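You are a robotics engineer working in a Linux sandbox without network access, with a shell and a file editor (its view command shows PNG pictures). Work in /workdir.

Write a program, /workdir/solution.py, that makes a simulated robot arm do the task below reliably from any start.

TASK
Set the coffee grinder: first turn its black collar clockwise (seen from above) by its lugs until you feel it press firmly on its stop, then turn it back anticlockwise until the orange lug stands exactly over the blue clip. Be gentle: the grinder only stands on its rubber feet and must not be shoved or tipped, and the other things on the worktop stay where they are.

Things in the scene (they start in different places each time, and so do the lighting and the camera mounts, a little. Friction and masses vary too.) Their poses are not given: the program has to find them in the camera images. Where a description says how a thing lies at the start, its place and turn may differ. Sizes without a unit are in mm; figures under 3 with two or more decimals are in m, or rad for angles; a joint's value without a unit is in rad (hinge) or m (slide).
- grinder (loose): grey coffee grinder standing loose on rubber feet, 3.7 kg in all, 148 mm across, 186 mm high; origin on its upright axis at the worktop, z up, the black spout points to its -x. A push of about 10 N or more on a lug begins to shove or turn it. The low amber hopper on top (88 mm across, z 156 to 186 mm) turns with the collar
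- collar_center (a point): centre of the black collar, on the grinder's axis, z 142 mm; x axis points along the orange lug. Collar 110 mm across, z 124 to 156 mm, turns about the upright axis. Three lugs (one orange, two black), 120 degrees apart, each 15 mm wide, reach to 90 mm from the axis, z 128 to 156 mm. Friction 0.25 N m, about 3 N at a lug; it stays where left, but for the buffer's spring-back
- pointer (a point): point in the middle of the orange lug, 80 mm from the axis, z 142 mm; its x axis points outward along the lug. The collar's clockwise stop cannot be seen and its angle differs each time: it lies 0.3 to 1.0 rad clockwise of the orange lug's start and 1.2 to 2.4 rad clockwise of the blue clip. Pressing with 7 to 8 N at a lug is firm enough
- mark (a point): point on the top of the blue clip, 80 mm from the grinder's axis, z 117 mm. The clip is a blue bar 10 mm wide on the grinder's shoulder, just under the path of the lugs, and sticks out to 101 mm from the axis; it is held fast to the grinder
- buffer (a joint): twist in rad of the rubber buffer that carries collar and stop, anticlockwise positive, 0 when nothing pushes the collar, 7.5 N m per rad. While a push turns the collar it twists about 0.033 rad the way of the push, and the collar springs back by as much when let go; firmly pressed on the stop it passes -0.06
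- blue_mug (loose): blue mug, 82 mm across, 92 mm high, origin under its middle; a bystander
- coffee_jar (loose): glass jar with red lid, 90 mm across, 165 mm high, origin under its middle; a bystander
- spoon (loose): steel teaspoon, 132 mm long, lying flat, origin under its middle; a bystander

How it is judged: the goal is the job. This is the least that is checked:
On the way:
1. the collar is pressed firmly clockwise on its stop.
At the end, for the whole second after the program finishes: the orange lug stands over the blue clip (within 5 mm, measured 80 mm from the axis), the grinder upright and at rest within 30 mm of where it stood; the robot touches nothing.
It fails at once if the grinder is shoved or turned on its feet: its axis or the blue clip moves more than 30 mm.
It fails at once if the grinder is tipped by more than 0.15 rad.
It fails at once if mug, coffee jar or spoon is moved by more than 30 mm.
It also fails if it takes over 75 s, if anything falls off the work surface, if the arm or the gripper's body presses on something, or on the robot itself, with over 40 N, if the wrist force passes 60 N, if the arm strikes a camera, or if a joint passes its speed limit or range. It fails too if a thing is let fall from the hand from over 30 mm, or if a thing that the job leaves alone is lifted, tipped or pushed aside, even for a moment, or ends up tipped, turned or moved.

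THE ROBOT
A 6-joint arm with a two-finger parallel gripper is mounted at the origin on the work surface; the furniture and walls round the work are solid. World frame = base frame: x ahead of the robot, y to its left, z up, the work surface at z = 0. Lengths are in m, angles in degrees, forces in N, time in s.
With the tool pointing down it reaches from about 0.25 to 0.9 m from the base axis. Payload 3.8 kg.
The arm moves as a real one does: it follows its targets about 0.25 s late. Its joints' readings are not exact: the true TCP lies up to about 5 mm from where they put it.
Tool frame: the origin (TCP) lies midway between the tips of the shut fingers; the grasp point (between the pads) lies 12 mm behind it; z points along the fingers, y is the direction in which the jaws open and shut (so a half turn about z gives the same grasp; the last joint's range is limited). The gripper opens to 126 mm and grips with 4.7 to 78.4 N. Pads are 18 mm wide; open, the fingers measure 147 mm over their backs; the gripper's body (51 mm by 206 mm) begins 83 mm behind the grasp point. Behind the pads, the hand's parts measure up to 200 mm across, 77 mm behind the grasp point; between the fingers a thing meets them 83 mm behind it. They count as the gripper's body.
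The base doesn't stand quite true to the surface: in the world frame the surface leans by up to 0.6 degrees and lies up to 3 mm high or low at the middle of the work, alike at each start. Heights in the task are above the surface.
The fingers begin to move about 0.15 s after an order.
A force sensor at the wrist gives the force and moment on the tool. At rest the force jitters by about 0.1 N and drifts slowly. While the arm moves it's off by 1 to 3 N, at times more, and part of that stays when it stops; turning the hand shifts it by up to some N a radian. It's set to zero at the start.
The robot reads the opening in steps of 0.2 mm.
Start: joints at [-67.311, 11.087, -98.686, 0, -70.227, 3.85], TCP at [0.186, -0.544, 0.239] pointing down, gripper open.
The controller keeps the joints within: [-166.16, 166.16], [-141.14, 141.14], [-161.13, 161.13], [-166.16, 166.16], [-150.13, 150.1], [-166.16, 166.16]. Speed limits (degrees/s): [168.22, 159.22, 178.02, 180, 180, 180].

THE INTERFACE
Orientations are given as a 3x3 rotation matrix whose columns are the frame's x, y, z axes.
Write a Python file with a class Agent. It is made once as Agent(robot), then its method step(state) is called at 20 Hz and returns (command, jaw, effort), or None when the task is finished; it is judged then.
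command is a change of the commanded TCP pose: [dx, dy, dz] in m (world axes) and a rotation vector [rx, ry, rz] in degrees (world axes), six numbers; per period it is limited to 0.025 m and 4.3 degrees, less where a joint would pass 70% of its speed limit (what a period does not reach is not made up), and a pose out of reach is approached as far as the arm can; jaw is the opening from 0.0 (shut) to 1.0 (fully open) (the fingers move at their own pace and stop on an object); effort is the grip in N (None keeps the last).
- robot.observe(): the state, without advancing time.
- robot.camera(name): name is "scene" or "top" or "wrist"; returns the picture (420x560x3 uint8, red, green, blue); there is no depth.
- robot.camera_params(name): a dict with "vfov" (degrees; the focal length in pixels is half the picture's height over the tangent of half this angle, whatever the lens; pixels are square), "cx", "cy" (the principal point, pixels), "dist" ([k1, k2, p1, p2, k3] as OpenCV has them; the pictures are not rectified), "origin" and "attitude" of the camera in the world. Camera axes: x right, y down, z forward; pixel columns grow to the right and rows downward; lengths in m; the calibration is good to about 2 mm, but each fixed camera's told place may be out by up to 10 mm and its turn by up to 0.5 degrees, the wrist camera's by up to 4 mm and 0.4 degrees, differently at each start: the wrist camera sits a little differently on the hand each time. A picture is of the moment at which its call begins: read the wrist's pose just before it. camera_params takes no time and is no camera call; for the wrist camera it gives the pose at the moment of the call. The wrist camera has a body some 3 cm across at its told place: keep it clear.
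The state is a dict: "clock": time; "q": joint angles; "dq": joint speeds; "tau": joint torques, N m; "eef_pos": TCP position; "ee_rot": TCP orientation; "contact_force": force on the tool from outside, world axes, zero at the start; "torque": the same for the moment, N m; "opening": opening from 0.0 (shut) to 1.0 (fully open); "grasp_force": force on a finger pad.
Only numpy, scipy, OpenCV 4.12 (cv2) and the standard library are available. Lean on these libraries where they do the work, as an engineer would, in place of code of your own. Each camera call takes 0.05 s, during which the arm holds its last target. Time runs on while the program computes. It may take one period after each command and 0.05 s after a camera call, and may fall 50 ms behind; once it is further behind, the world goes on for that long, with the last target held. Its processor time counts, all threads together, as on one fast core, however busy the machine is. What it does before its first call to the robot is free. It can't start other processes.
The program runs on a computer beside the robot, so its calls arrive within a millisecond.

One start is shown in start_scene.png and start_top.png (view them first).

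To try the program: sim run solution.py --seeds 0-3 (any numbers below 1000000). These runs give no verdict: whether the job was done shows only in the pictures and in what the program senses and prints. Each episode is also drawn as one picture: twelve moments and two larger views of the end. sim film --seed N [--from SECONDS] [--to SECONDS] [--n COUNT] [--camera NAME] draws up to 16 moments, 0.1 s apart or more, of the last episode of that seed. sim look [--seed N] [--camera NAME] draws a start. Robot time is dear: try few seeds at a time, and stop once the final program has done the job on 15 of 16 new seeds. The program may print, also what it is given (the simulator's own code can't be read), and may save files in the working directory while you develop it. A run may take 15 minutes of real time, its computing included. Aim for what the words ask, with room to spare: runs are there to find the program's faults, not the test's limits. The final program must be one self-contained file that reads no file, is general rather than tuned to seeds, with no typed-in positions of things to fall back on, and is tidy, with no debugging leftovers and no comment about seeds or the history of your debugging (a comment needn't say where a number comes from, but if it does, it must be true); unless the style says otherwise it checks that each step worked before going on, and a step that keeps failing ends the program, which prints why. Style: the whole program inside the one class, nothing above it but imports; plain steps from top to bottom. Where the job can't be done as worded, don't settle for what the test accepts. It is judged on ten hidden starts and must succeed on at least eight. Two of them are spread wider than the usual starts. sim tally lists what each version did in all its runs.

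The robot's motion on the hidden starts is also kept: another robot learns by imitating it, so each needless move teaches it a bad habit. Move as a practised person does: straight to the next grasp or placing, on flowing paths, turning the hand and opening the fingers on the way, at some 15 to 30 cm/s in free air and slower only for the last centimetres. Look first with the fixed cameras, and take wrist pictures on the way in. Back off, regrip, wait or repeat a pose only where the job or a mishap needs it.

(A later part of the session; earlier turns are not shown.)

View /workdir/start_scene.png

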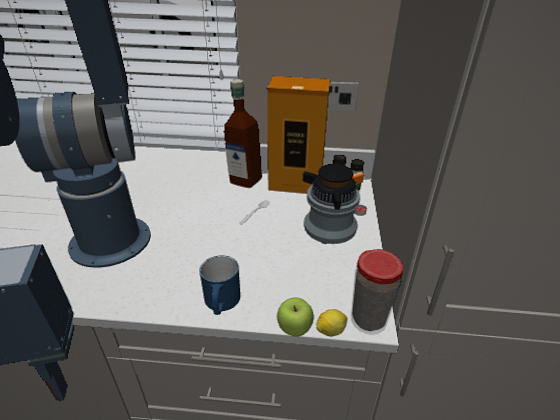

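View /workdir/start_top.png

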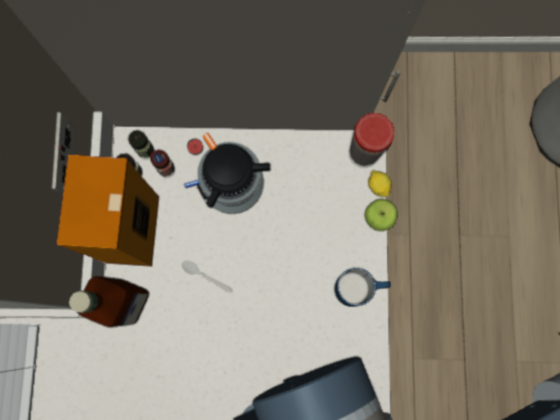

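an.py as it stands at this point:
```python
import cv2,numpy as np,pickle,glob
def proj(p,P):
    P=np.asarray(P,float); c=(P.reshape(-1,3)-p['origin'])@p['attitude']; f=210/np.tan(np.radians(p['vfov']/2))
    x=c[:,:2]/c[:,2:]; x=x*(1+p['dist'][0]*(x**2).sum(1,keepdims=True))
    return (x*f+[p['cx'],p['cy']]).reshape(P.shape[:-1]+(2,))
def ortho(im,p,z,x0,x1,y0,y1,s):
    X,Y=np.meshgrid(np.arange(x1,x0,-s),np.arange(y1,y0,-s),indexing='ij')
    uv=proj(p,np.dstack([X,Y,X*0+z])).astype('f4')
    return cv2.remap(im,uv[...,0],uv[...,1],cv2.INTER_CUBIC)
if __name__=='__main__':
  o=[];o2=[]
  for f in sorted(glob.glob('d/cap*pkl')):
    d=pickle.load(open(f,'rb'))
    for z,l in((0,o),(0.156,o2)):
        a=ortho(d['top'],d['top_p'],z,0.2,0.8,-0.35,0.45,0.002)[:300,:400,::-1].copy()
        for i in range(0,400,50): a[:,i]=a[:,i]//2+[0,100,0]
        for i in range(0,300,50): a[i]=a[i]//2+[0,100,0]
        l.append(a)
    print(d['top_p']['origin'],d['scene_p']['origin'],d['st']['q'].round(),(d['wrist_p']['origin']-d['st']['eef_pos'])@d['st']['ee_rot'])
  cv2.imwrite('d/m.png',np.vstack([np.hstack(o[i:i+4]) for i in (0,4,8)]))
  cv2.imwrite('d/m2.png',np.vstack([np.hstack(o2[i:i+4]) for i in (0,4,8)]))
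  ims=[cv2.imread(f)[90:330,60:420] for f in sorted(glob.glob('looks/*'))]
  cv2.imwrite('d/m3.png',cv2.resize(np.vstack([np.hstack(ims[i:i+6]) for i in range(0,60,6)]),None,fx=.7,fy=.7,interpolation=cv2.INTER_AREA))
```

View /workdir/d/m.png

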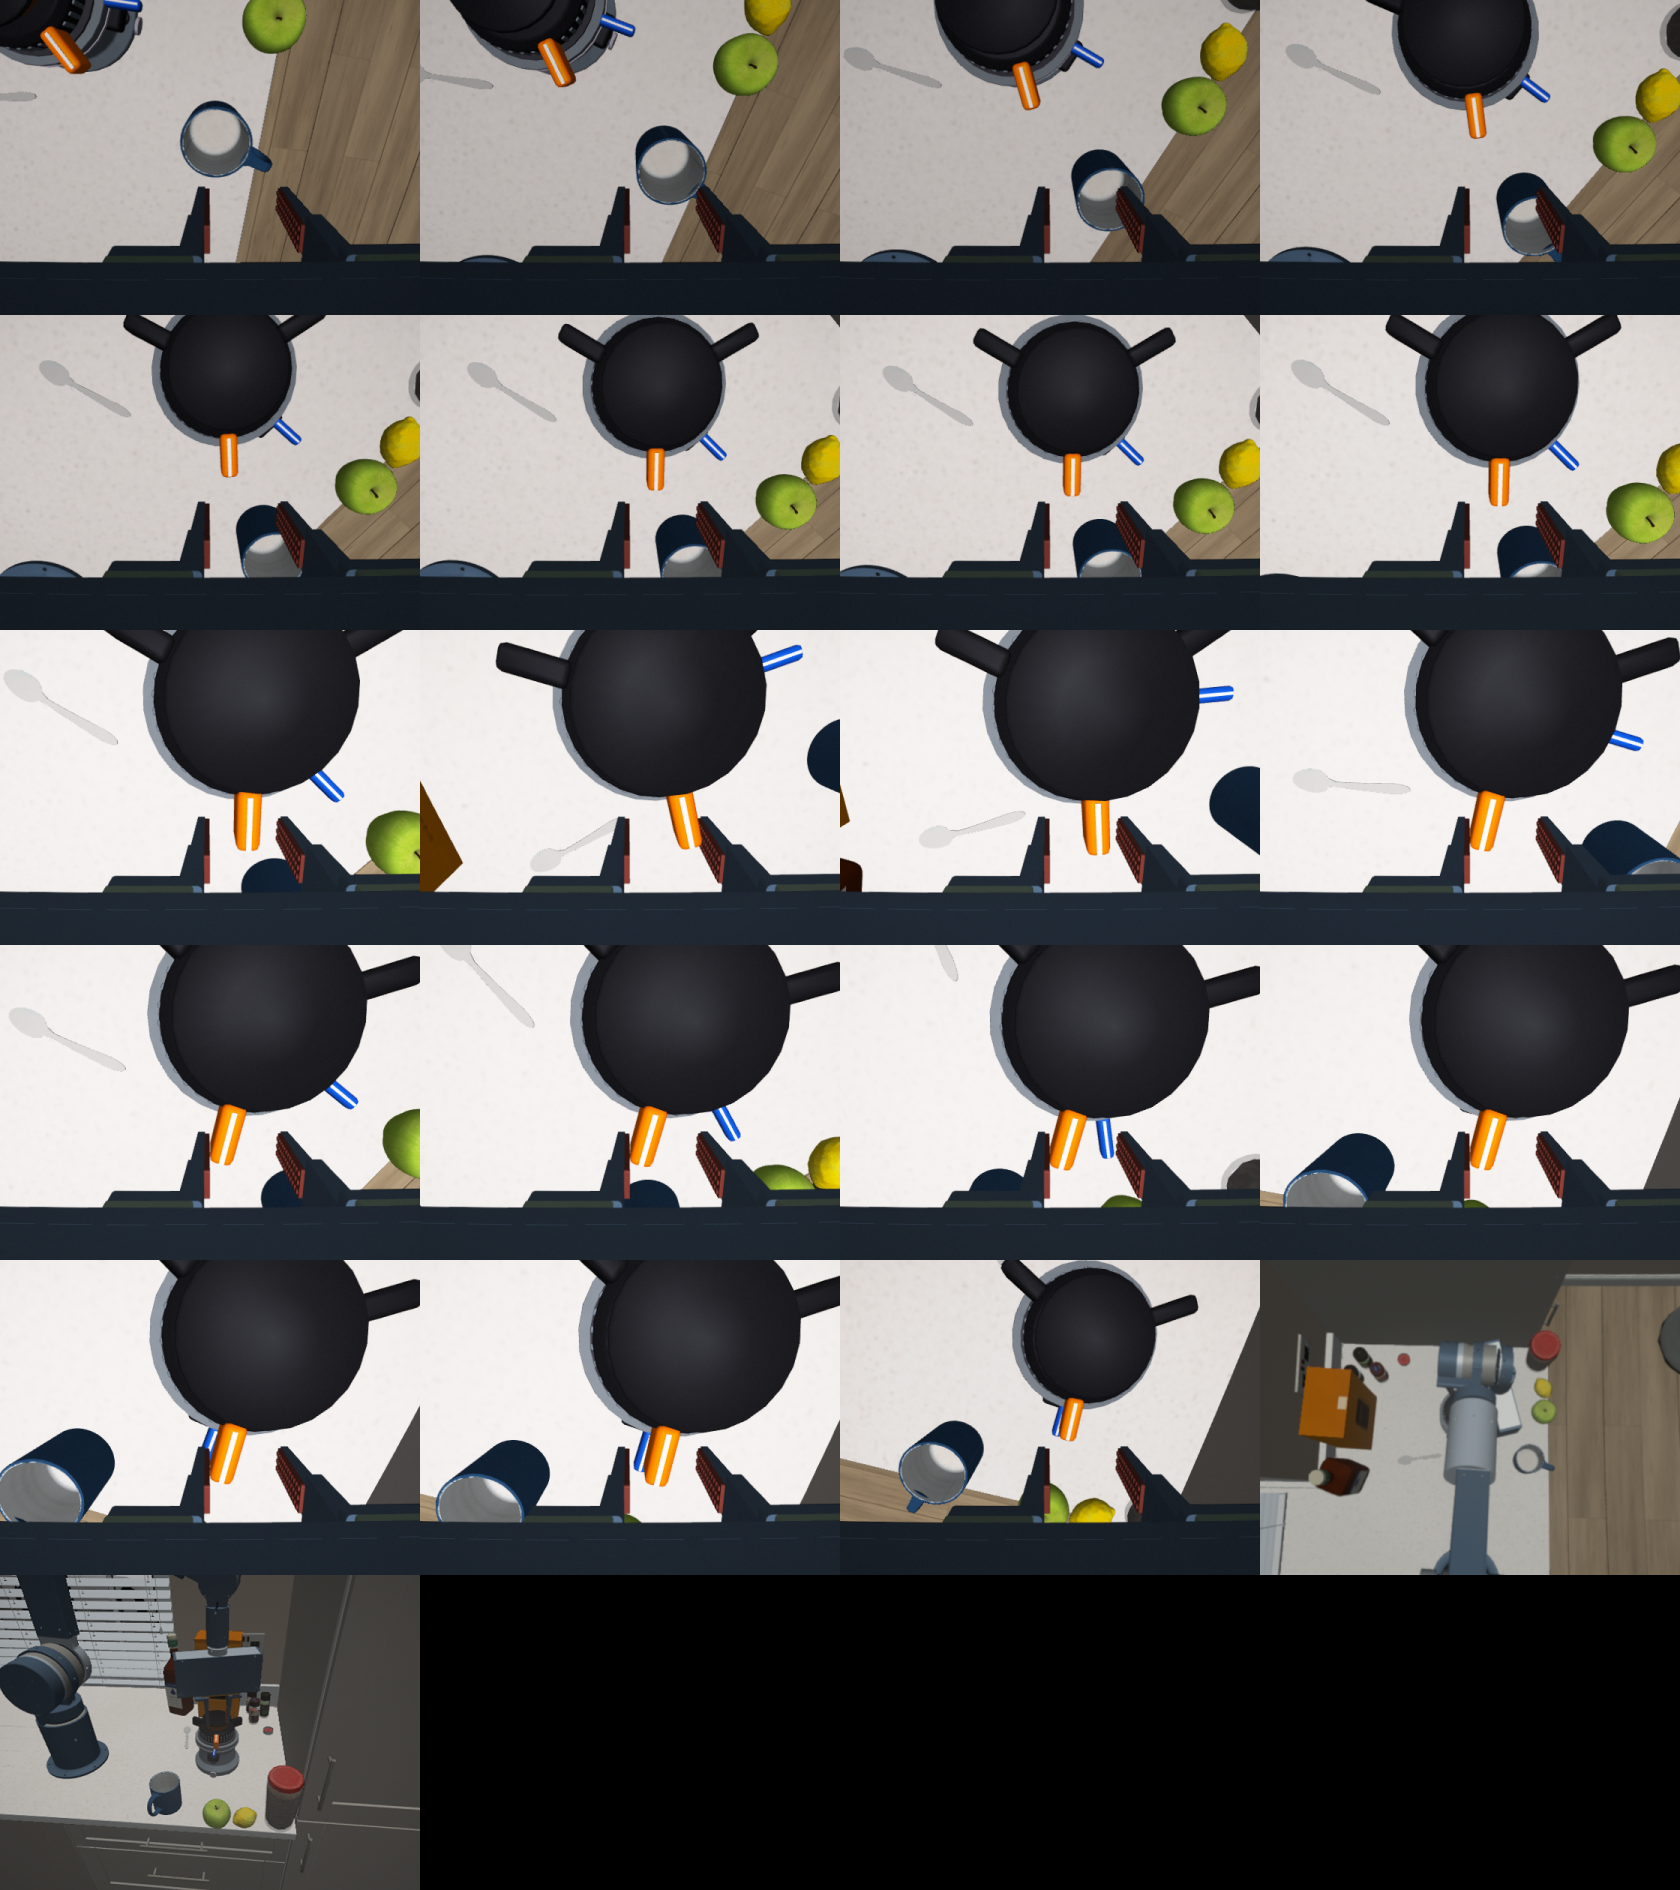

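```bash
cd /workdir; cat > an4.py <<'E'
from an import *
log,pics=pickle.load(open('d/probe.pkl','rb'))
a=[pics[i][3][0:330,110:500,::-1] for i in (3,7,11,16)]
cv2.imwrite('d/m.png',cv2.resize(np.vstack([np.hstack(a[:2]),np.hstack(a[2:])]),None,fx=2.2,fy=2.2,interpolation=cv2.INTER_CUBIC))
from scipy.spatial.transform import Rotation as Rot
rng=np.random.default_rng(0)
H=np.array([(x,y,z) for x in(-.026,.026) for y in(-.103,.103) for z in(.089,.16)]+[(.096,.022,.18),(.081,.04,.18)])
leans=[(0,0)]+[(m,d) for m in (4,8,12,16,20,24) for d in range(0,360,30)]
L=np.array([Rot.from_rotvec(np.radians(m)*np.array([-np.sin(np.radians(d)),np.cos(np.radians(d)),0])).as_matrix() for m,d in leans]);M=np.array(leans)[:,0]
for name,xr,yr in(('usual',(.47,.59),(-.11,.15)),('wide',(.44,.62),(-.14,.18))):
  res=[]
  for t in range(1500):
    c=np.array([rng.uniform(*xr),rng.uniform(*yr),.14]);o=rng.uniform(0,6.28);cl=rng.uniform(1.2,2.4)-rng.uniform(.3,1)
    best=(1e9,)
    for k in range(3):
        a=o+k*2.094+np.linspace(max(-1,cl-2.4)-.2,cl+.15,12);a-=np.round((a.mean()-np.pi)/6.283)*6.283
        if abs(a-np.pi-np.arctan2(c[1],c[0])).max()>2.7: continue
        Rz=Rot.from_euler('z',a-np.pi).as_matrix()
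        P=np.einsum('lij,ajk,pk->lapi',L,Rz,H)+(c+.078*np.c_[np.cos(a),np.sin(a),0*a])[None,:,None]
        dw=.708-P[...,0]; db=np.hypot(np.maximum(0,np.maximum(.38-P[...,0],P[...,0]-.6)),np.maximum(0,.283-P[...,1]))
        cle=np.minimum(dw,db).min((1,2)); cost=M+3000*np.maximum(0,.015-cle);i=cost.argmin()
        best=min(best,(cost[i],M[i],cle[i]))
    res.append(best[1:])
  res=np.array(res);print(name,{m:round((res[:,0]==m).mean(),3) for m in set(M)},(res[:,1]<.012).mean(),(res[:,1]<.004).mean())
E
python3 an4.py
```

View /workdir/d/m.png

```text
usual {np.int64(0): np.float64(0.813), np.int64(4): np.float64(0.04), np.int64(8): np.float64(0.051), np.int64(12): np.float64(0.045), np.int64(16): np.float64(0.037), np.int64(20): np.float64(0.012), np.int64(24): np.float64(0.003)} 0.0 0.0
wide {np.int64(0): np.float64(0.677), np.int64(4): np.float64(0.039), np.int64(8): np.float64(0.051), np.int64(12): np.float64(0.049), np.int64(16): np.float64(0.051), np.int64(20): np.float64(0.038), np.int64(24): np.float64(0.095)} 0.06333333333333334 0.032
```

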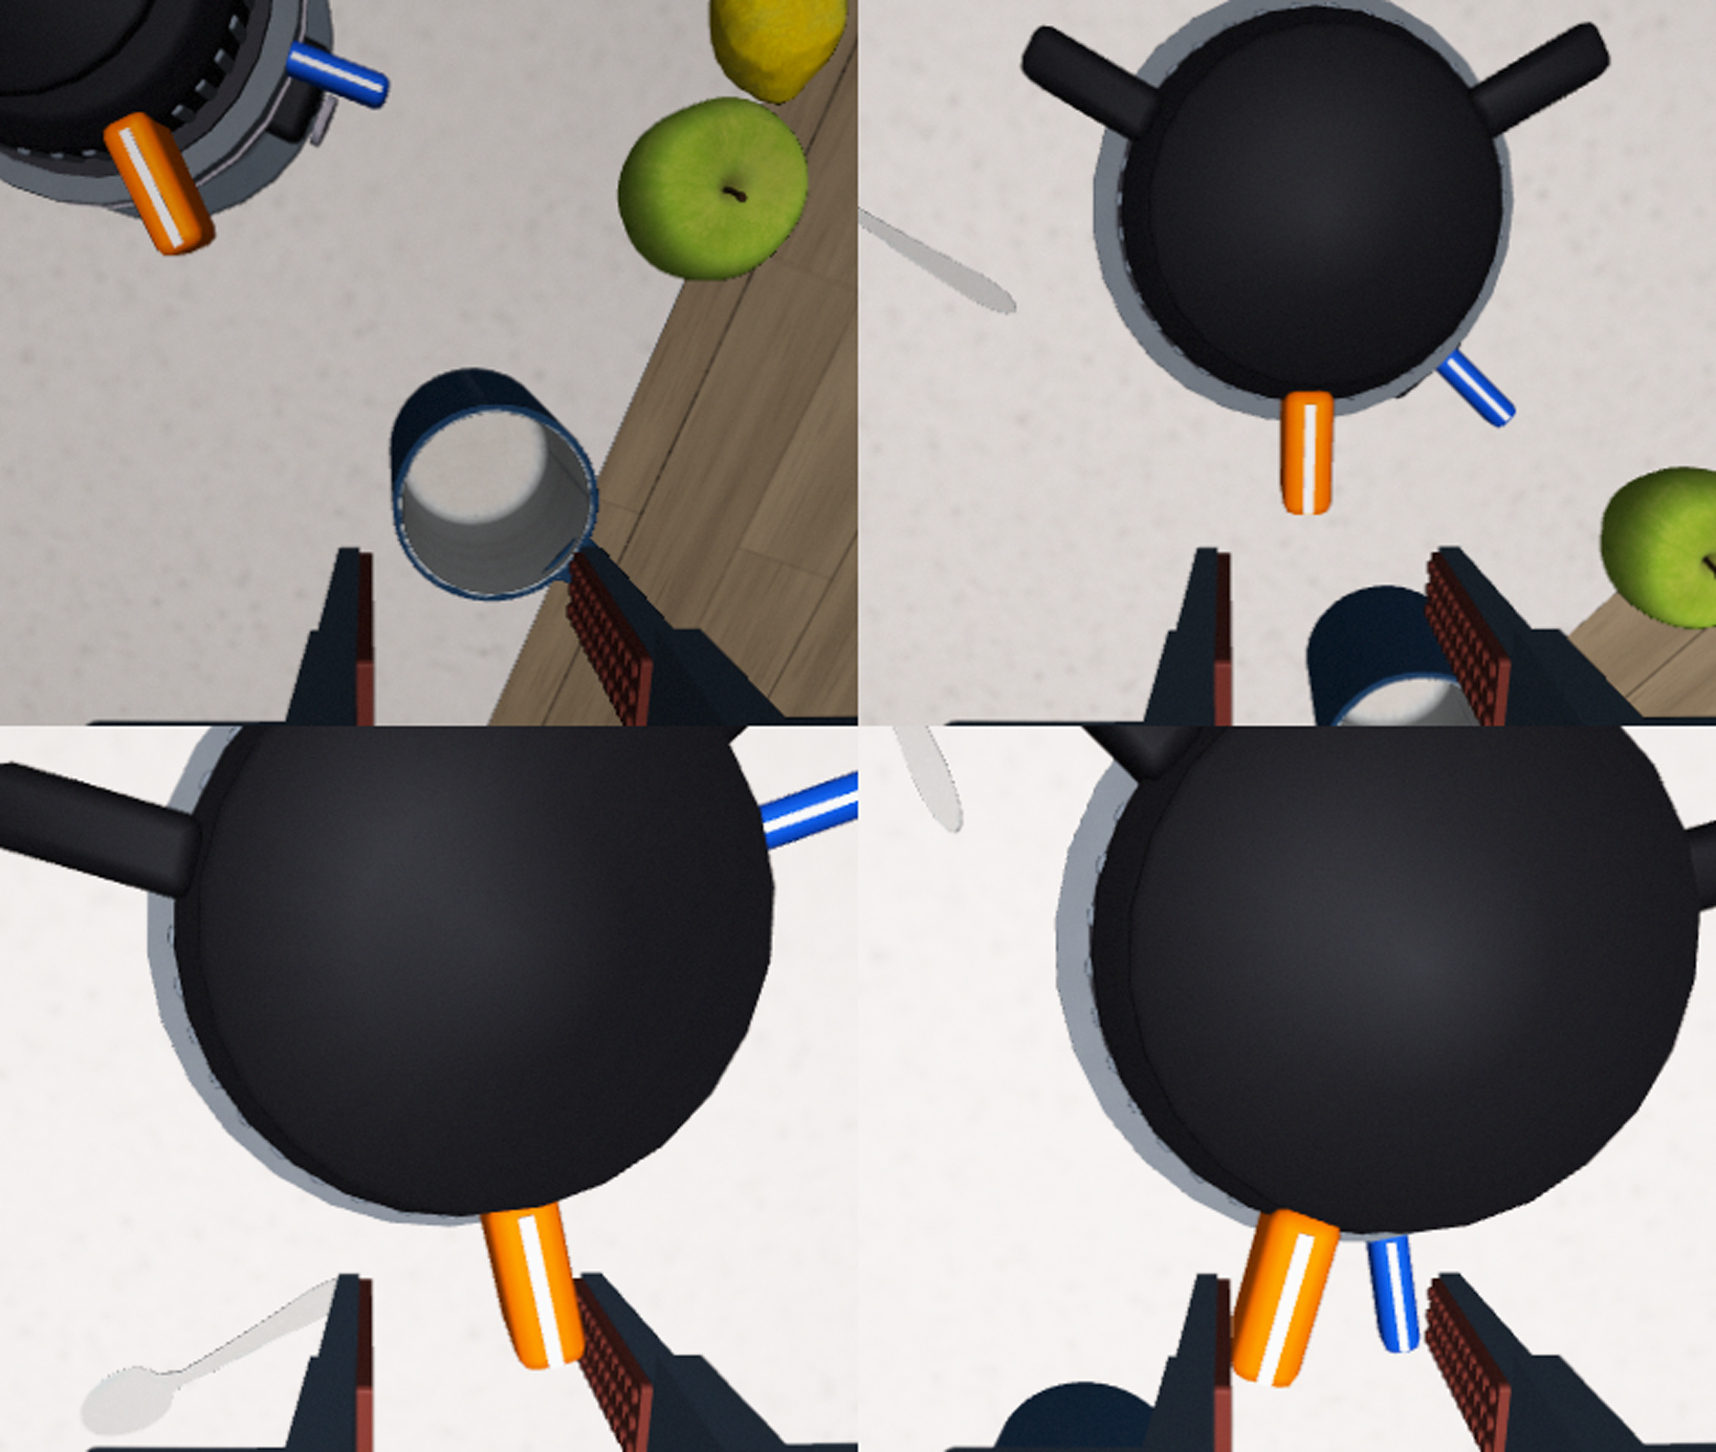

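```bash
cd /workdir; cat > solution.py <<'E'
import cv2
import numpy as np
from scipy.ndimage import distance_transform_edt, map_coordinates, maximum_filter
from scipy.optimize import least_squares
from scipy.spatial.transform import Rotation


class Agent:
    """Sets the grinder's collar with the half-open fingers astride one lug.

    One finger pushes the lug clockwise on to the stop, the other pushes it back
    while the wrist camera watches the collar. Lengths are in m, angles in rad
    (about the grinder's axis, anticlockwise from world x), forces in N.
    """

    # The grinder. Bars are (half width, reach, bottom, top, rounding of the edges).
    LUG = (0.0075, 0.090, 0.128, 0.156, 0.004)
    CLIP = (0.005, 0.101, 0.107, 0.117, 0.003)
    # Round parts are (radius, bottom, top).
    LID = (0.044, 0.182, 0.186)
    COLLAR = (0.055, 0.124, 0.148)
    BODY = (0.074, 0.0, 0.112)
    LUG_ANGLES = np.radians([0.0, 120.0, 240.0])  # from the orange lug
    BUFFER_RATE = 7.5  # N m per rad

    # The hand.
    FULL_OPENING = 0.126
    WIDE_GAP, WORK_GAP = 0.040, 0.026  # between the pads: coming and going, pushing
    FORK_RADIUS, FORK_HEIGHT = 0.078, 0.146  # where the tool's axis crosses the lug
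    FORK_DEPTH = 0.009  # the fingertips reach this far past that point
    PUSH_RADIUS = 0.086  # the pad's outer edge does the pushing
    SENSOR_LEVER = 0.21  # from the wrist sensor to the pads
    HOVER = 0.085  # the hand comes and goes this far above its working height
    CLEARANCE = 0.015

    # The job.
    PRESS, FIRM = 7.4, 6.5  # push aimed at on the stop, and the least that counts
    PRESS_RATE = 85.0  # rise of the push per rad once the collar is on its stop
    TOLERANCE = 0.03  # of the orange lug over the clip
    TRIES = 3

    # ------------------------------------------------------------------ the job

    def __init__(self, robot):
        self.robot = robot
        self.state = None
        self.dt = 0.05
        self.gap = self.WIDE_GAP
        self.lift = self.HOVER
        self.job = self.run()

    def step(self, state):
        if self.state is not None:
            self.dt = float(np.clip(state["clock"] - self.state["clock"], 0.05, 0.1))
        self.state = state
        return next(self.job, None)

    def run(self):
        self.sent_position, self.sent_rotation = self.state["eef_pos"], self.state["ee_rot"]
        try:
            self.survey()
            self.choose_lug_and_lean()
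            yield from self.travel()
            yield from self.straddle_lug()
            yield from self.press_on_stop()
            for attempt in range(self.TRIES):
                if attempt:
                    yield from self.straddle_lug()
                yield from self.turn_to_clip()
                yield from self.withdraw()
                yield from self.look_until_seen()
                miss = self.collar - self.clip
                if abs(miss) < self.TOLERANCE:
                    print(f"Done: the orange lug stands {80 * miss:+.1f} mm from the clip.")
                    return
            raise RuntimeError(f"the orange lug is still {80 * miss:+.1f} mm from the clip")
        except RuntimeError as reason:
            print(f"Giving up: {reason}.")
            if self.lift < self.HOVER:
                yield from self.withdraw()

    def survey(self):
        """Find the grinder, its clip and the tall things round it with the fixed cameras."""
        for _ in range(self.TRIES):
            top = self.take("top")
            if self.find_grinder(top):
                break
        else:
            raise RuntimeError("the top camera does not show the grinder")
        self.clip = self.measure_clip(top, self.collar + 1.15, 1.1)
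        self.clip_seen = self.clip is not None
        if not self.clip_seen:
            # Only the next black lug can hide it, and that moves off with the first turn.
            self.clip = self.collar + self.LUG_ANGLES[1]
        self.map_obstacles(top, self.take("scene"))

    def choose_lug_and_lean(self):
        """Pick the lug, and the least lean of the hand, that keep the whole turn clear."""
        tilts, headings = np.meshgrid(np.radians(np.arange(0, 25, 4)), np.radians(np.arange(0, 360, 20)))
        tilts = tilts.ravel()
        leans = Rotation.from_rotvec(tilts[:, None] * self.radial(headings.ravel())).as_matrix()
        body = [(x, y, z) for x in (-0.026, 0.026) for y in (-0.103, 0, 0.103) for z in (-0.08, -0.16)]
        camera_and_wrist = [(0.096, -0.022, -0.17), (0.081, -0.04, -0.17), (-0.05, 0, -0.25)]
        fingers = [(0.012, y, -0.04) for y in (-0.015, 0.015)]
        hand = np.array(body + camera_and_wrist + fingers)
        furthest_stop = max(self.collar - 1.0, self.clip - 2.4)
        facing_robot = np.arctan2(self.axis[1], self.axis[0]) + np.pi
        start_turn = np.arctan2(self.sent_rotation[1, 0], self.sent_rotation[0, 0]) + np.pi

        best = np.inf
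        for lug in self.LUG_ANGLES:
            middle = (furthest_stop + self.clip) / 2 + lug
            lug += self.wrap(middle - facing_robot) + facing_robot - middle
            sweep = np.linspace(furthest_stop - 0.16, self.clip + 0.12, 16) + lug
            swing = np.abs(sweep - facing_robot).max()
            if swing > np.radians(155):  # the last joint's range
                continue
            points = np.einsum("lij,ajk,pk->lapi", leans, self.upright(sweep), hand)
            points += self.FORK_RADIUS * self.radial(sweep)[:, None]
            room = self.room_at(points[:, :, :-2] + self.axis).min(axis=(1, 2))
            hopper_room = np.linalg.norm(points[:, :, -2:, :2], axis=-1).min(axis=(1, 2)) - self.LID[0]
            shortfall = np.maximum(self.CLEARANCE - room, 0) + np.maximum(0.008 - hopper_room, 0)
            cost = tilts + 60 * shortfall + 0.02 * swing + 0.005 * abs(self.collar + lug - start_turn)
            i = cost.argmin()
            if cost[i] < best:
                best, self.lug, self.lean, self.room = cost[i], lug, leans[i], room[i]
                self.work_gap = self.WORK_GAP + 0.012 * np.sin(tilts[i])
        if best == np.inf or self.room <= 0:
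            raise RuntimeError("there is no room for the hand beside the grinder")
        self.start_turn = start_turn
        self.angle, self.speed = self.collar + self.lug, 0.0
        self.pivot, self.give = self.axis.copy(), np.zeros(2)

    def travel(self):
        """Go straight to above the lug, turning the hand and setting the fingers on the way."""
        start, start_rotation = self.sent_position, self.sent_rotation
        goal, _ = self.fork_pose()
        start_lean = Rotation.from_matrix(start_rotation @ self.upright(self.start_turn).T).as_rotvec()
        goal_lean = Rotation.from_matrix(self.lean).as_rotvec()
        turn = self.angle - self.start_turn
        duration = max(np.linalg.norm(goal - start) / 0.27, abs(turn) / 1.1 + 0.3) + 0.6
        elapsed = 0.0
        while elapsed < duration:
            elapsed += self.dt
            turned = self.ease(elapsed, duration - 0.3, 0.6)
            lean = Rotation.from_rotvec(start_lean + turned * (goal_lean - start_lean)).as_matrix()
            yield self.command(start + self.ease(elapsed, duration, 0.6) * (goal - start),
                               lean @ self.upright(self.start_turn + turned * turn))

    def straddle_lug(self):
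        """Lower the fingers either side of the lug, aiming by the wrist camera."""
        for _ in range(self.TRIES):
            yield from self.look_until_seen()
            self.give[:] = 0
            duration, elapsed, readings, looked_again = 1.3, 0.0, [], False
            while elapsed < duration + 0.15:
                elapsed += self.dt
                if elapsed > 0.35 and not looked_again:
                    looked_again = True
                    self.look(search=0.004, free_height=True)
                if self.state["eef_pos"][2] > self.axis[2] + self.LUG[3] + 0.012 or not readings:
                    readings.append(self.tool_force())
                    self.tare = np.mean(readings[-6:], axis=0)
                if np.linalg.norm(self.tool_force() - self.tare) > 6:
                    break
                self.angle += (self.collar + self.lug - self.angle) * self.dt / 0.2
                self.lift = self.HOVER * (1 - self.ease(elapsed, duration, 0.6))
                yield self.hold_fork(follow=0.2)
            else:
                self.gap = self.work_gap
                return
            yield from self.withdraw()
        raise RuntimeError("a finger keeps landing on something beside the lug")

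    def press_on_stop(self):
        """Push clockwise until the push has been firm for a moment.

        The target never leads the hand by more than the buffer needs to twist to
        reach the full push, so the arm's lag cannot carry it into a shove.
        """
        first_collar, first_angle, began = self.collar, self.angle, self.state["clock"]
        firm_for = 0.0
        while firm_for < 0.6:
            push = -self.push()
            firm_for = firm_for + self.dt if push > self.FIRM else 0.0
            goal = self.hand_angle() - (self.PRESS - push) / self.PRESS_RATE
            if push < 5:
                goal = min(goal, first_angle - 0.28)  # the stop is never nearer than this
            if self.hand_angle() < first_angle - 1.35 or self.state["clock"] > began + 20:
                raise RuntimeError("the stop was not felt where it should be")
            yield self.swing((goal - self.angle) / self.dt, top_speed=0.4)
        if self.look() and first_collar - self.collar < 0.2:
            raise RuntimeError("the collar jams short of its stop")

    def turn_to_clip(self):
        """Push the orange lug over the clip, and past it by what the buffer will spring back."""
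        way = np.sign(self.clip - self.collar)
        began = last_look = last_seen = self.state["clock"]
        push, self.speed = 0.0, 0.0
        while True:
            now = self.state["clock"]
            push += 0.4 * (way * self.push() - push)
            twist = np.clip(push * self.PUSH_RADIUS / self.BUFFER_RATE, 0.02, 0.05)
            to_go = way * (self.clip - self.collar) + twist
            if now - last_look > (0.15 if to_go < 0.25 else 0.3):
                last_look = now
                if self.look(self.hand_angle() - self.hand_when_seen):
                    last_seen = now
                    to_go = way * (self.clip - self.collar) + twist
                    if to_go < 0.006:
                        break
            if now - last_seen > 2.5:
                raise RuntimeError("the wrist camera has lost the collar")
            if now - began > 15 or (now - began > 1.5 and push > 8):
                raise RuntimeError("the collar will not turn to the clip")
            ahead = to_go + way * (self.hand_when_seen - self.angle)
            yield self.swing(way * max(ahead, 0.0) / 0.3, top_speed=0.7)
        if not self.clip_seen:
            raise RuntimeError("no camera has shown the blue clip")

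    def withdraw(self):
        """Open the fingers off the lug and rise."""
        self.gap, self.speed = self.WIDE_GAP, 0.0
        start, elapsed = self.lift, 0.0
        while elapsed < 1.2:
            elapsed += self.dt
            self.lift = start + (self.HOVER - start) * self.ease(elapsed - 0.1, 0.9, 0.4)
            yield self.command(*self.fork_pose())
        self.lift = self.HOVER

    def look_until_seen(self):
        """Measure the whole collar from above the lug."""
        for _ in range(self.TRIES):
            if self.look(search=0.028, free_height=True):
                return
            for _ in range(4):
                yield self.command(*self.fork_pose())
        raise RuntimeError("the wrist camera does not show the collar")

    # ------------------------------------------------------------ moving and feeling

    def swing(self, speed, top_speed):
        """One period of turning about the grinder's axis, speeding up gently."""
        self.speed = np.clip(speed, max(min(self.speed, 0) - 1.5 * self.dt, -top_speed),
                             min(max(self.speed, 0) + 1.5 * self.dt, top_speed))
        self.angle += self.speed * self.dt
        force = self.lug_force()
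        if np.linalg.norm(force) > 18:
            raise RuntimeError("the hand has run into something")
        # The pads cling to the lug, so the hand gives way along the lug and in height.
        drag = np.array([force @ self.radial(self.hand_angle()), force[2]])
        self.give = np.clip(self.give + [0.0004, 0.0002] * drag * self.dt, -0.003, 0.003)
        return self.hold_fork(follow=0.6)

    def hold_fork(self, follow):
        """Command the fork's pose while its pivot eases on to the measured axis."""
        self.pivot += (self.axis - self.pivot) * self.dt / follow
        return self.command(*self.fork_pose())

    def fork_pose(self):
        rotation = self.lean @ self.upright(self.angle)
        crossing = self.pivot + (self.FORK_RADIUS + self.give[0]) * self.radial(self.angle)
        crossing[2] += self.FORK_HEIGHT + self.give[1]
        return crossing + (self.FORK_DEPTH - self.lift) * rotation[:, 2], rotation

    def command(self, position, rotation):
        """The step towards a pose, kept within what the controller takes in one period."""
        move = position - self.sent_position
        turn = Rotation.from_matrix(rotation @ self.sent_rotation.T).as_rotvec(degrees=True)
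        share = 1 / max(1.0, np.linalg.norm(move) / 0.024, np.linalg.norm(turn) / 4.2)
        self.sent_position = self.sent_position + share * move
        self.sent_rotation = Rotation.from_rotvec(share * turn, degrees=True).as_matrix() @ self.sent_rotation
        return share * np.r_[move, turn], self.gap / self.FULL_OPENING, 20.0

    def hand_angle(self):
        """How far round the axis the hand really is; it lags the commanded angle."""
        inward = self.lean.T @ self.state["ee_rot"][:, 0]
        return self.angle + self.wrap(np.arctan2(-inward[1], -inward[0]) - self.angle)

    def tool_force(self):
        """Force on the fingertips in tool axes; sideways, the moment is the steadier measure."""
        moment = self.state["torque"] @ self.state["ee_rot"]
        along = self.state["contact_force"] @ self.state["ee_rot"][:, 2]
        return np.array([moment[1] / self.SENSOR_LEVER, -moment[0] / self.SENSOR_LEVER, along])

    def lug_force(self):
        """Force of the lug on the fingers, in world axes."""
        return self.state["ee_rot"] @ (self.tool_force() - self.tare)

    def push(self):
        """How hard the fingers push the lug anticlockwise."""
        return -self.lug_force() @ self.radial(self.hand_angle() + np.pi / 2)

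    # ---------------------------------------------------------------------- seeing

    def take(self, name):
        view = dict(self.robot.camera_params(name))
        view["image"] = self.robot.camera(name).astype(np.float32)
        return view

    def look(self, turned=0.0, search=0.012, free_height=False):
        """Update the axis, the collar and, where it shows, the clip from a wrist picture."""
        view = self.take("wrist")
        fit = self.fit_collar(view, self.axis, self.collar + turned, search, free_height)
        if fit is None:
            return False
        self.clip += (fit[1] - self.collar) * (self.hand_when_seen is None)
        self.axis, self.collar = fit
        self.hand_when_seen = self.hand_angle()
        clip = self.measure_clip(view, self.clip, 0.12 if self.clip_seen else 0.4)
        if clip is not None:
            self.clip, self.clip_seen = clip, True
        return True
E
echo
```

```bash
cd /workdir; sed -i '/self.clip += (fit\[1\]/d' solution.py; cat >> solution.py <<'E'

    def find_grinder(self, view):
        """Look for a dark disc with an orange bar beside it; keep the one the collar's outline fits."""
        cell = 0.005
        grid = np.stack(np.meshgrid(np.arange(0.2, 0.9, cell), np.arange(-0.5, 0.5, cell), 0.16), -1)[:, :, 0]
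        grey = self.sample(view["image"].max(axis=2), self.project(view, grid))
        distance = np.hypot(*np.mgrid[-20:21, -20:21]) * cell
        disc, ring = distance < 0.05, (distance > 0.08) & (distance < 0.1)
        darkness = cv2.filter2D(np.log(grey + 20), -1, ring / ring.sum() - disc / disc.sum())
        peaks = (darkness == maximum_filter(darkness, 15)) & (darkness > 0.3)
        orange = view["image"] @ np.float32([1, 0, -1])
        angles = np.radians(np.arange(0, 360, 2))
        for centre in grid[peaks][np.argsort(-darkness[peaks])[:6]]:
            axis = centre * [1, 1, 0]
            contrast = self.bar_contrast(view, orange, axis, angles, np.linspace(0.06, 0.082, 6), 0.15, self.LUG)
            contrast = np.median(contrast, axis=1)
            if contrast.max() > 25:
                fit = self.fit_collar(view, axis, angles[contrast.argmax()], 0.012, False)
                if fit is not None:
                    self.axis, self.collar = fit
                    return True
        return False

    def map_obstacles(self, top, scene):
        """Map the distance to tall things round the grinder.

        Such a thing hides the worktop from above, and at the height of the hand's
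        body it also hides it from the scene camera.
        """
        cell, half = 0.004, 0.24
        steps = np.arange(-half, half, cell)
        grid = np.stack(np.meshgrid(steps, steps, 0.0, indexing="ij"), -1)[:, :, 0] + self.axis
        taken = np.ones(grid.shape[:2], bool)
        for view, height in ((top, 0.0), (scene, 0.21)):
            blue = cv2.blur(view["image"][..., 2], (3, 3))
            worktop = np.percentile(self.sample(blue, self.project(view, grid[::4, ::4])), 75)
            points = grid + [0, 0, height]
            taken &= self.sample(blue, self.project(view, points)) < 0.72 * worktop
            taken &= ~self.in_line_with(view, points, self.axis, (self.LID, self.COLLAR, self.BODY), 0.004)
        disc = lambda size: cv2.getStructuringElement(cv2.MORPH_ELLIPSE, (size, size))
        taken &= cv2.dilate(cv2.erode(taken.astype(np.uint8), disc(13)), disc(19)) > 0  # drop small things
        taken[0, 0] = True
        room = (distance_transform_edt(~taken) - distance_transform_edt(taken)) * cell - cell / 2
        corner = grid[0, 0, :2]
        self.room_at = lambda points: self.sample(room.T, (points[..., :2] - corner) / cell)

    def fit_collar(self, view, axis, collar, search, free_height):
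        """Fit the outline of lugs, collar and lid to the picture: (axis, collar angle) or None."""
        blue = view["image"][..., 2]  # black and orange are both dark in blue
        points, outward, _ = self.collar_outline(view, axis, collar)
        if len(points) < 30:
            return None
        axis = axis + self.best_shift(view, blue, points, outward, search)

        stiffness = np.array([0.1, 0.1, 0.1 if free_height else 30.0, 0.01])
        for reach in (0.006, 0.003):
            points, outward, part = self.collar_outline(view, axis, collar)
            found, edges, normals, scale = self.find_edges(view, blue, points, outward, reach)
            arms = points[found] - axis
            if found.sum() < 30:
                return None

            def misses(change):
                moved = axis + change[:3] + arms + change[3] * np.cross([0, 0, 1], arms)
                across = np.sum((self.project(view, moved) - edges) * normals, axis=1) / scale
                return np.r_[across, stiffness * change]

            result = least_squares(misses, np.zeros(4), loss="soft_l1", f_scale=0.0004,
                                   x_scale=[1, 1, 1, 12], ftol=1e-3, gtol=None, max_nfev=8)
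            axis, collar = axis + result.x[:3], collar + result.x[3]
        fitting = part[found][np.abs(result.fun[:-4]) < 0.0012]
        lugs_seen = sum(np.sum(fitting == lug) >= 4 for lug in range(3))
        return (axis, collar) if len(fitting) > 0.5 * len(points) and lugs_seen >= 2 else None

    def measure_clip(self, view, guess, spread):
        """The clip's angle if it shows within `spread` of the guess, else None."""
        image = view["image"]
        radii = np.linspace(0.072, 0.097, 11)
        angles = guess + np.arange(-spread, spread, 0.015)
        contrast = self.bar_contrast(view, image @ np.float32([-1, 0, 1]), self.axis, angles, radii, 0.114, self.CLIP)
        contrast = np.sort(contrast, axis=1)[:, -6:].mean(axis=1)
        if contrast.max() < 20:
            return None
        angle = angles[contrast.argmax()]

        # Midway between its two outlines lies its centre line.
        sides = []
        for side in (-1, 1):
            outward = np.tile(side * self.radial(angle + np.pi / 2), (len(radii), 1))
            rim = self.axis + radii[:, None] * self.radial(angle) + self.CLIP[0] * outward
            points, outward = self.outline(view, rim, outward, self.axis, *self.CLIP[2:])
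            found, edges, normals, scale = self.find_edges(view, image[..., 0], points, outward, 0.0035)
            shift = np.full(len(radii), np.nan)
            shift[found] = side * np.sum((edges - self.project(view, points[found])) * normals, axis=1) / scale
            shift[self.in_line_with(view, points, self.axis, (self.LID, self.COLLAR), 0.002)] = np.nan
            shift[self.behind_lug(view, points)] = np.nan
            sides.append(shift)
        good = np.abs(sides[0] - sides[1]) < 0.003
        if good.sum() < 4:
            return None
        return angle + np.median(((sides[0] + sides[1]) / 2 / radii)[good])

    def collar_outline(self, view, axis, collar):
        """Points of the collar's silhouette, their outward directions and their parts (lugs 0 to 2)."""
        half_width, reach = self.LUG[:2]
        along = np.linspace(0.058, reach - 0.006, 11)
        spots = np.array([(r, side * half_width, 0, side) for r in along for side in (-1, 1)]
                         + [(reach, across, 1, 0) for across in (-0.003, 0, 0.003)])
        pieces = []
        for lug, angle in enumerate(collar + self.LUG_ANGLES):
            frame = self.radial(np.array([angle, angle + np.pi / 2]))
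            points, outward = self.outline(view, axis + spots[:, :2] @ frame, spots[:, 2:] @ frame, axis, *self.LUG[2:])
            shown = ~self.in_line_with(view, points, axis, (self.LID, self.COLLAR), 0.002)
            pieces.append((points[shown], outward[shown], np.full(shown.sum(), lug)))
        between_lugs = (collar + self.LUG_ANGLES[:, None] + np.linspace(0.3, 1.8, 14)).ravel()
        for part, other in ((self.LID, self.COLLAR), (self.COLLAR, self.LID)):
            spokes = self.radial(between_lugs)
            points, outward = self.outline(view, axis + part[0] * spokes, spokes, axis, *part[1:], 0.002)
            shown = ~self.in_line_with(view, points, axis, (other,), 0.0)
            shown &= points[:, 2] > axis[2] + self.COLLAR[1] + 0.005  # the ribs blur the collar's lower rim
            pieces.append((points[shown], outward[shown], np.full(shown.sum(), -1)))
        points, outward, part = (np.concatenate(column) for column in zip(*pieces))
        pixels = self.project(view, points)
        framed = np.all((pixels > 6) & (pixels < np.array(view["image"].shape[1::-1]) - 7), axis=1)
        return points[framed], outward[framed], part[framed]

    def outline(self, view, rim, outward, axis, bottom, top, rounding):
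        """Where the silhouette of an upright wall with rounded edges lies, seen from the camera."""
        core = rim - rounding * outward
        facing = np.sum((view["origin"] - core) * outward, axis=1) > 0
        core[:, 2] = axis[2] + np.where(facing, bottom + rounding, top - rounding)
        normal = np.cross(core - view["origin"], np.cross([0, 0, 1], outward))
        normal /= np.linalg.norm(normal, axis=1, keepdims=True)
        return core + rounding * normal, normal

    def in_line_with(self, view, points, axis, parts, margin):
        """Which points' lines of sight pass through one of the grinder's round parts."""
        hit = np.zeros(points.shape[:-1], bool)
        for radius, bottom, top in parts:
            for height in np.linspace(bottom, top, 3):
                spot = self.at_height(view, points, axis[2] + height) - axis
                hit |= np.hypot(spot[..., 0], spot[..., 1]) < radius + margin
        return hit

    def behind_lug(self, view, points):
        """Which points are hidden by a lug, or nearly."""
        hit = np.zeros(len(points), bool)
        angles = self.collar + self.LUG_ANGLES
        for height in np.linspace(*self.LUG[2:4], 3):
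            spot = self.at_height(view, points, self.axis[2] + height) - self.axis
            along, across = spot @ self.radial(angles).T, spot @ self.radial(angles + np.pi / 2).T
            hit |= np.any((along > 0) & (along < self.LUG[1] + 0.002) & (np.abs(across) < self.LUG[0] + 0.003), axis=1)
        return hit

    def bar_contrast(self, view, colour, axis, angles, radii, height, bar):
        """How much a radial bar stands out in `colour` from its two sides, by angle and radius."""
        across = np.array([-0.6 * bar[0], 0.6 * bar[0], -bar[0] - 0.009, bar[0] + 0.009])
        points = (axis + [0, 0, height] + radii[:, None, None] * self.radial(angles)[:, None, None]
                  + across[:, None] * self.radial(angles + np.pi / 2)[:, None, None])
        values = self.sample(colour, self.project(view, points))
        return values[..., :2].mean(axis=-1) - np.maximum(values[..., 2:].max(axis=-1), 0)

    def best_shift(self, view, image, points, outward, search):
        """The level shift, up to `search`, that lays an outline on dark-to-light edges."""
        pixels, normals, scale = self.image_normals(view, points, outward)
        steps = np.arange(-search, search + 0.001, 0.002)
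        shifts = np.stack(np.meshgrid(steps, steps, 0.0), -1).reshape(-1, 3)
        middle = points.mean(axis=0)
        moved = pixels + (self.project(view, middle + shifts) - self.project(view, middle))[:, None]
        across = normals * scale[:, None] * 0.002
        rise = self.sample(image, moved + across) - self.sample(image, moved - across)
        return shifts[np.clip(rise, -40, 40).sum(axis=1).argmax()]

    def find_edges(self, view, image, points, outward, reach):
        """The sharpest dark-to-light edge within `reach` of each outline point."""
        pixels, normals, scale = self.image_normals(view, points, outward)
        offsets = np.linspace(-1, 1, 33) * (reach * scale[:, None] + 1)
        spots = pixels[:, None] + offsets[..., None] * normals[:, None]
        rise = self.sample(image, spots + normals[:, None]) - self.sample(image, spots - normals[:, None])
        peak = rise.argmax(axis=1)
        strength = rise.max(axis=1, keepdims=True)
        near = np.abs(offsets - np.take_along_axis(offsets, peak[:, None], 1)) < 2
        weights = near * np.maximum(rise - 0.5 * strength, 0) + 1e-9
        edges = pixels + normals * np.average(offsets, axis=1, weights=weights)[:, None]
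        found = (strength[:, 0] > 12) & (peak > 0) & (peak < 32)
        return found, edges[found], normals[found], scale[found]

    def image_normals(self, view, points, outward):
        """An outline in the picture: its pixels, unit normals and pixels per metre."""
        pixels = self.project(view, points)
        normals = (self.project(view, points + 0.001 * outward) - pixels) / 0.001
        scale = np.linalg.norm(normals, axis=1)
        return pixels, normals / scale[:, None], scale

    # -------------------------------------------------------------------- geometry

    @staticmethod
    def project(view, points):
        focal = view["image"].shape[0] / 2 / np.tan(np.radians(view["vfov"]) / 2)
        matrix = np.array([[focal, 0, view["cx"]], [0, focal, view["cy"]], [0, 0, 1]])
        seen = (points.reshape(-1, 3) - view["origin"]) @ view["attitude"]
        if not len(seen):
            return np.zeros((0, 2))
        pixels, _ = cv2.projectPoints(seen, np.zeros(3), np.zeros(3), matrix, np.asarray(view["dist"]))
        return pixels.reshape(points.shape[:-1] + (2,))

    @staticmethod
    def at_height(view, points, height):
        """Where the points' lines of sight cross a height."""
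        rays = points - view["origin"]
        return view["origin"] + rays * (height - view["origin"][2]) / rays[..., 2:]

    @staticmethod
    def sample(image, pixels):
        return map_coordinates(image, [pixels[..., 1], pixels[..., 0]], order=1, mode="nearest")

    @staticmethod
    def radial(angle):
        return np.stack([np.cos(angle), np.sin(angle), np.zeros_like(angle)], axis=-1)

    def upright(self, angle):
        """The hand pointing down at `angle` round the axis, its camera side towards the axis."""
        inward, along = -self.radial(angle), self.radial(angle + np.pi / 2)
        return np.stack([inward, along, np.cross(inward, along)], axis=-1)

    @staticmethod
    def wrap(angle):
        return (angle + np.pi) % (2 * np.pi) - np.pi

    @staticmethod
    def ease(elapsed, duration, ramp):
        """Share of a move done, at an even speed between two smooth ramps."""
        def covered(time):
            rising = np.clip(time, 0, ramp)
            return (rising - ramp / np.pi * np.sin(np.pi * rising / ramp)) / 2 + max(time - ramp, 0)
        return (covered(elapsed) - covered(elapsed - duration + ramp)) / (duration - ramp)
E
cat > tv.py <<'E'
from an import *
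import time,sys
from solution import Agent
class Rb:
    def __init__(s,d): s.d=d
    def camera(s,n): return s.d[n]
    def camera_params(s,n): return s.d[n+'_p']
def draw(A,v,zoom=3,size=70):
    im=cv2.resize(v['image'][...,::-1].astype('u1'),None,fx=zoom,fy=zoom,interpolation=cv2.INTER_CUBIC)
    P,_,_=A.collar_outline(v,A.axis,A.collar)
    P=np.r_[P,A.axis+[0,0,.117]+np.linspace(.07,.1,4)[:,None]*A.radial(A.clip)]
    for u in A.project(v,P): cv2.circle(im,tuple(np.round((u+.5)*zoom-.5).astype(int)),1,(0,255,0),-1)
    return im
def tile(o,n):
    o=list(o)
    while len(o)%n:o.append(o[0]*0)
    return np.vstack([np.hstack(o[i:i+n]) for i in range(0,len(o),n)])
if __name__=='__main__':
  o=[];o2=[]
  for f in sorted(glob.glob('d/cap*pkl')):
    d=pickle.load(open(f,'rb'));A=Agent(Rb(d));A.sent_rotation=d['st']['ee_rot']
    t=time.time();A.survey();t1=time.time();A.choose_lug_and_lean()
    print(A.axis.round(4),'%.3f %.3f'%(A.collar,A.clip-A.collar),A.clip_seen,'lug %.2f room %.3f tilt %.0f'%(A.lug,A.room,np.degrees(np.arccos(min(1,A.lean[2,2])))),'t %.2f %.2f'%(t1-t,time.time()-t1))
    v=A.take('top');u=(A.project(v,A.axis+[0,0,.14])*3).astype(int);o.append(draw(A,v)[u[1]-180:u[1]+180,u[0]-180:u[0]+180])
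    x,y=A.axis[:2];a=ortho(d['top'],d['top_p'],0,x-.24,x+.24,y-.24,y+.24,.0015)[:320,:320,::-1].copy()
    X,Y=np.meshgrid(x+.24-np.arange(320)*.0015,y+.24-np.arange(320)*.0015,indexing='ij');a[A.room_at(np.dstack([X,Y]))<0,1]=200;o2.append(a)
  cv2.imwrite('d/m.png',tile(o,4));cv2.imwrite('d/m2.png',tile(o2,4))
  log,pics=pickle.load(open('d/probe.pkl','rb'));o=[]
  A=Agent(Rb({p[0]+s:x for p in pics[:2] for s,x in(('',p[3]),('_p',p[2]))}));A.survey();print(A.axis,A.collar,A.clip)
  for i,(n,st,p,im) in enumerate(pics[2:-2]):
    A.robot=Rb({'wrist':im,'wrist_p':p});A.state=st;A.lean=np.eye(3);A.angle=4
    if i>=9: A.collar=A.hand_angle()+{9:.22,10:0}.get(i,-.22 if i<17 else -.15)
    t=time.time();ok=A.look(search=.028 if i<6 else .012,free_height=i<8 or i==18);t=time.time()-t
    print(i,ok,A.axis.round(4),'%.4f %.4f'%(A.collar,A.clip),A.measure_clip(A.take('wrist'),A.clip,.12),'hand %.3f t %.3f'%(A.hand_angle()-A.collar,t))
    o.append(draw(A,A.take('wrist'),1)[:330,100:520])
  cv2.imwrite('d/m3.png',tile(o,4))
E
python3 tv.py
```

```text
Traceback (most recent call last):
  File "/workdir/tv.py", line 22, in <module>
    t=time.time();A.survey();t1=time.time();A.choose_lug_and_lean()
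                  ~~~~~~~~^^
  File "/workdir/solution.py", line 89, in survey
    raise RuntimeError("the top camera does not show the grinder")
RuntimeError: the top camera does not show the grinder
```

```bash
cd /workdir; sed 's/^        fitting = part/        print(len(points),found.sum(),axis,collar,result.nfev,(result.fun*1000).round(1))\n&/; s/^            if contrast.max() > 25/            print(axis,contrast.max())\n&/' solution.py > sd.py; sed 's/from solution/from sd/' tv.py > tv2.py; python3 tv2.py 2>&1 | head -30
```

```text
[0.54 0.12 0.  ] 116.4756
94 53 [ 5.53397353e-01  1.30813244e-01 -4.20084921e-08] 5.038675403325716 3 [ 2.1 -1.2  2.1  1.   1.7  1.3  0.9 -1.4  0.4  0.2 -0.3 -0.8 -1.1 -1.9
  0.9 -0.8  1.2 -0.5  1.  -0.   0.7  0.2  0.2  0.3  0.3  0.9 -0.4  1.5
 -1.   1.7 -1.9  1.9 -1.7  2.6 -0.4 -0.5 -0.  -3.4 -2.6 -1.6 -0.5 -0.1
  0.8  1.2  2.5  3.   2.9  2.5  1.5  1.5  0.4 -0.7 -2.2 -0.  -0.1 -0.
 -0. ]
[0.295 0.33  0.   ] 5.5772953
[0.45 0.3  0.  ] 6.651368
[0.495 0.495 0.   ] 0.41202545
[0.34  0.485 0.   ] 3.2738953
[0.575 0.285 0.   ] 37.50966
[0.54 0.12 0.  ] 116.4756
94 53 [ 5.53397353e-01  1.30813244e-01 -4.20084921e-08] 5.038675403325716 3 [ 2.1 -1.2  2.1  1.   1.7  1.3  0.9 -1.4  0.4  0.2 -0.3 -0.8 -1.1 -1.9
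  0.9 -0.8  1.2 -0.5  1.  -0.   0.7  0.2  0.2  0.3  0.3  0.9 -0.4  1.5
 -1.   1.7 -1.9  1.9 -1.7  2.6 -0.4 -0.5 -0.  -3.4 -2.6 -1.6 -0.5 -0.1
  0.8  1.2  2.5  3.   2.9  2.5  1.5  1.5  0.4 -0.7 -2.2 -0.  -0.1 -0.
 -0. ]
[0.295 0.33  0.   ] 5.5772953
[0.45 0.3  0.  ] 6.651368
[0.495 0.495 0.   ] 0.41202545
[0.34  0.485 0.   ] 3.2738953
[0.575 0.285 0.   ] 37.50966
[0.54 0.12 0.  ] 116.4756
94 53 [ 5.53397353e-01  1.30813244e-01 -4.20084921e-08] 5.038675403325716 3 [ 2.1 -1.2  2.1  1.   1.7  1.3  0.9 -1.4  0.4  0.2 -0.3 -0.8 -1.1 -1.9
  0.9 -0.8  1.2 -0.5  1.  -0.   0.7  0.2  0.2  0.3  0.3  0.9 -0.4  1.5
 -1.   1.7 -1.9  1.9 -1.7  2.6 -0.4 -0.5 -0.  -3.4 -2.6 -1.6 -0.5 -0.1
  0.8  1.2  2.5  3.   2.9  2.5  1.5  1.5  0.4 -0.7 -2.2 -0.  -0.1 -0.
 -0. ]
[0.295 0.33  0.   ] 5.5772953
[0.45 0.3  0.  ] 6.651368
```

```bash
cd /workdir; python3 - <<'E'
s=open('solution.py').read()
def rep(a,b):
    global s
    assert a in s,a
    s=s.replace(a,b)
i=s.index('    def best_shift');j=s.index('    def find_edges')
s=s[:i]+'''    def rough_fit(self, view, image, axis, collar, search):
        """The place and angle, within `search` (m, rad), that best lay the outline on edges."""
        steps = np.arange(-search[0], search[0] + 0.001, 0.002)
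        shifts = np.stack(np.meshgrid(steps, steps, 0.0), -1).reshape(-1, 3)
        middle = axis + [0, 0, self.LUG[3]]
        pixel_shifts = (self.project(view, middle + shifts) - self.project(view, middle))[:, None]
        points, outward, _ = self.collar_outline(view, axis, collar)
        best = -np.inf, axis, collar
        for turn in np.arange(-search[1], search[1] + 0.01, 0.04) if len(points) else ():
            spin = Rotation.from_rotvec([0, 0, turn])
            pixels, normals, scale = self.image_normals(view, axis + spin.apply(points - axis), spin.apply(outward))
            moved, across = pixels + pixel_shifts, normals * scale[:, None] * 0.002
            rise = self.sample(image, moved + across) - self.sample(image, moved - across)
            score = np.clip(rise, -60, 60).sum(axis=1)
            if score.max() > best[0]:
                best = score.max(), axis + shifts[score.argmax()], collar + turn
        return best[1:]

'''+s[j:]
rep('''        blue = view["image"][..., 2]  # black and orange are both dark in blue
        points, outward, _ = self.collar_outline(view, axis, collar)
        if len(points) < 30:
            return None
        axis = axis + self.best_shift(view, blue, points, outward, search)

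''','''        blue = view["image"][..., 2].copy()  # black and orange are both dark in blue
        axis, collar = self.rough_fit(view, blue, axis, collar, search)
''')
rep('''            found, edges, normals, scale = self.find_edges(view, blue, points, outward, reach)
''','''            if len(points) < 30:
                return None
            found, edges, normals, scale = self.find_edges(view, blue, points, outward, reach)
''')
rep('''            if found.sum() < 30:''','''            if found.sum() < 20:''')
rep('''        return map_coordinates(image, [pixels[..., 1], pixels[..., 0]], order=1, mode="nearest")''',
'''        rows = pixels.reshape(len(pixels), -1, 2).astype(np.float32)
        values = cv2.remap(image, rows, None, cv2.INTER_LINEAR, borderMode=cv2.BORDER_REPLICATE)
        return values.reshape(pixels.shape[:-1])''')
rep('map_coordinates, ','')
rep('0.012, False)','(0.016, 0.2), False)')
rep('self.look(search=0.004, free','self.look(search=(0.004, 0.0), free')
rep('self.look(search=0.028, free','self.look(search=(0.028, 0.04), free')
rep('search=0.012, free','search=(0.006, 0.16), free')
rep('if self.look() and first_collar','if self.look(self.hand_angle() - self.hand_when_seen) and first_collar')
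rep('''        if not len(seen):
            return np.zeros((0, 2))
''','')
rep('''        sides = []
''','''        sides = []
''')
rep('''            shift[found] = side * np.sum((edges - self.project(view, points[found])) * normals, axis=1) / scale''',
'''            shift[found] = side * np.sum((edges - self.project(view, points)[found]) * normals, axis=1) / scale''')
open('solution.py','w').write(s)
E
sed -i 's/search=.028 if i<6 else .012/search=(.028,.04) if i<6 else (.006,.16)/' tv.py; python3 tv.py
```

```text
[ 0.5503  0.1223 -0.    ] 4.907 1.128 True lug -2.09 room 0.016 tilt 0 t 0.06 0.00
[ 0.472  -0.0423  0.    ] 4.205 1.360 True lug -2.09 room 0.078 tilt 0 t 0.05 0.01
[ 0.4552 -0.0869  0.    ] 5.545 1.446 True lug -2.09 room 0.040 tilt 0 t 0.06 0.00
[ 0.4618  0.1258 -0.    ] 4.477 0.986 True lug -2.09 room 0.027 tilt 0 t 0.05 0.01
Traceback (most recent call last):
  File "/workdir/tv.py", line 22, in <module>
    t=time.time();A.survey();t1=time.time();A.choose_lug_and_lean()
                  ~~~~~~~~^^
  File "/workdir/solution.py", line 89, in survey
    raise RuntimeError("the top camera does not show the grinder")
RuntimeError: the top camera does not show the grinder
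```

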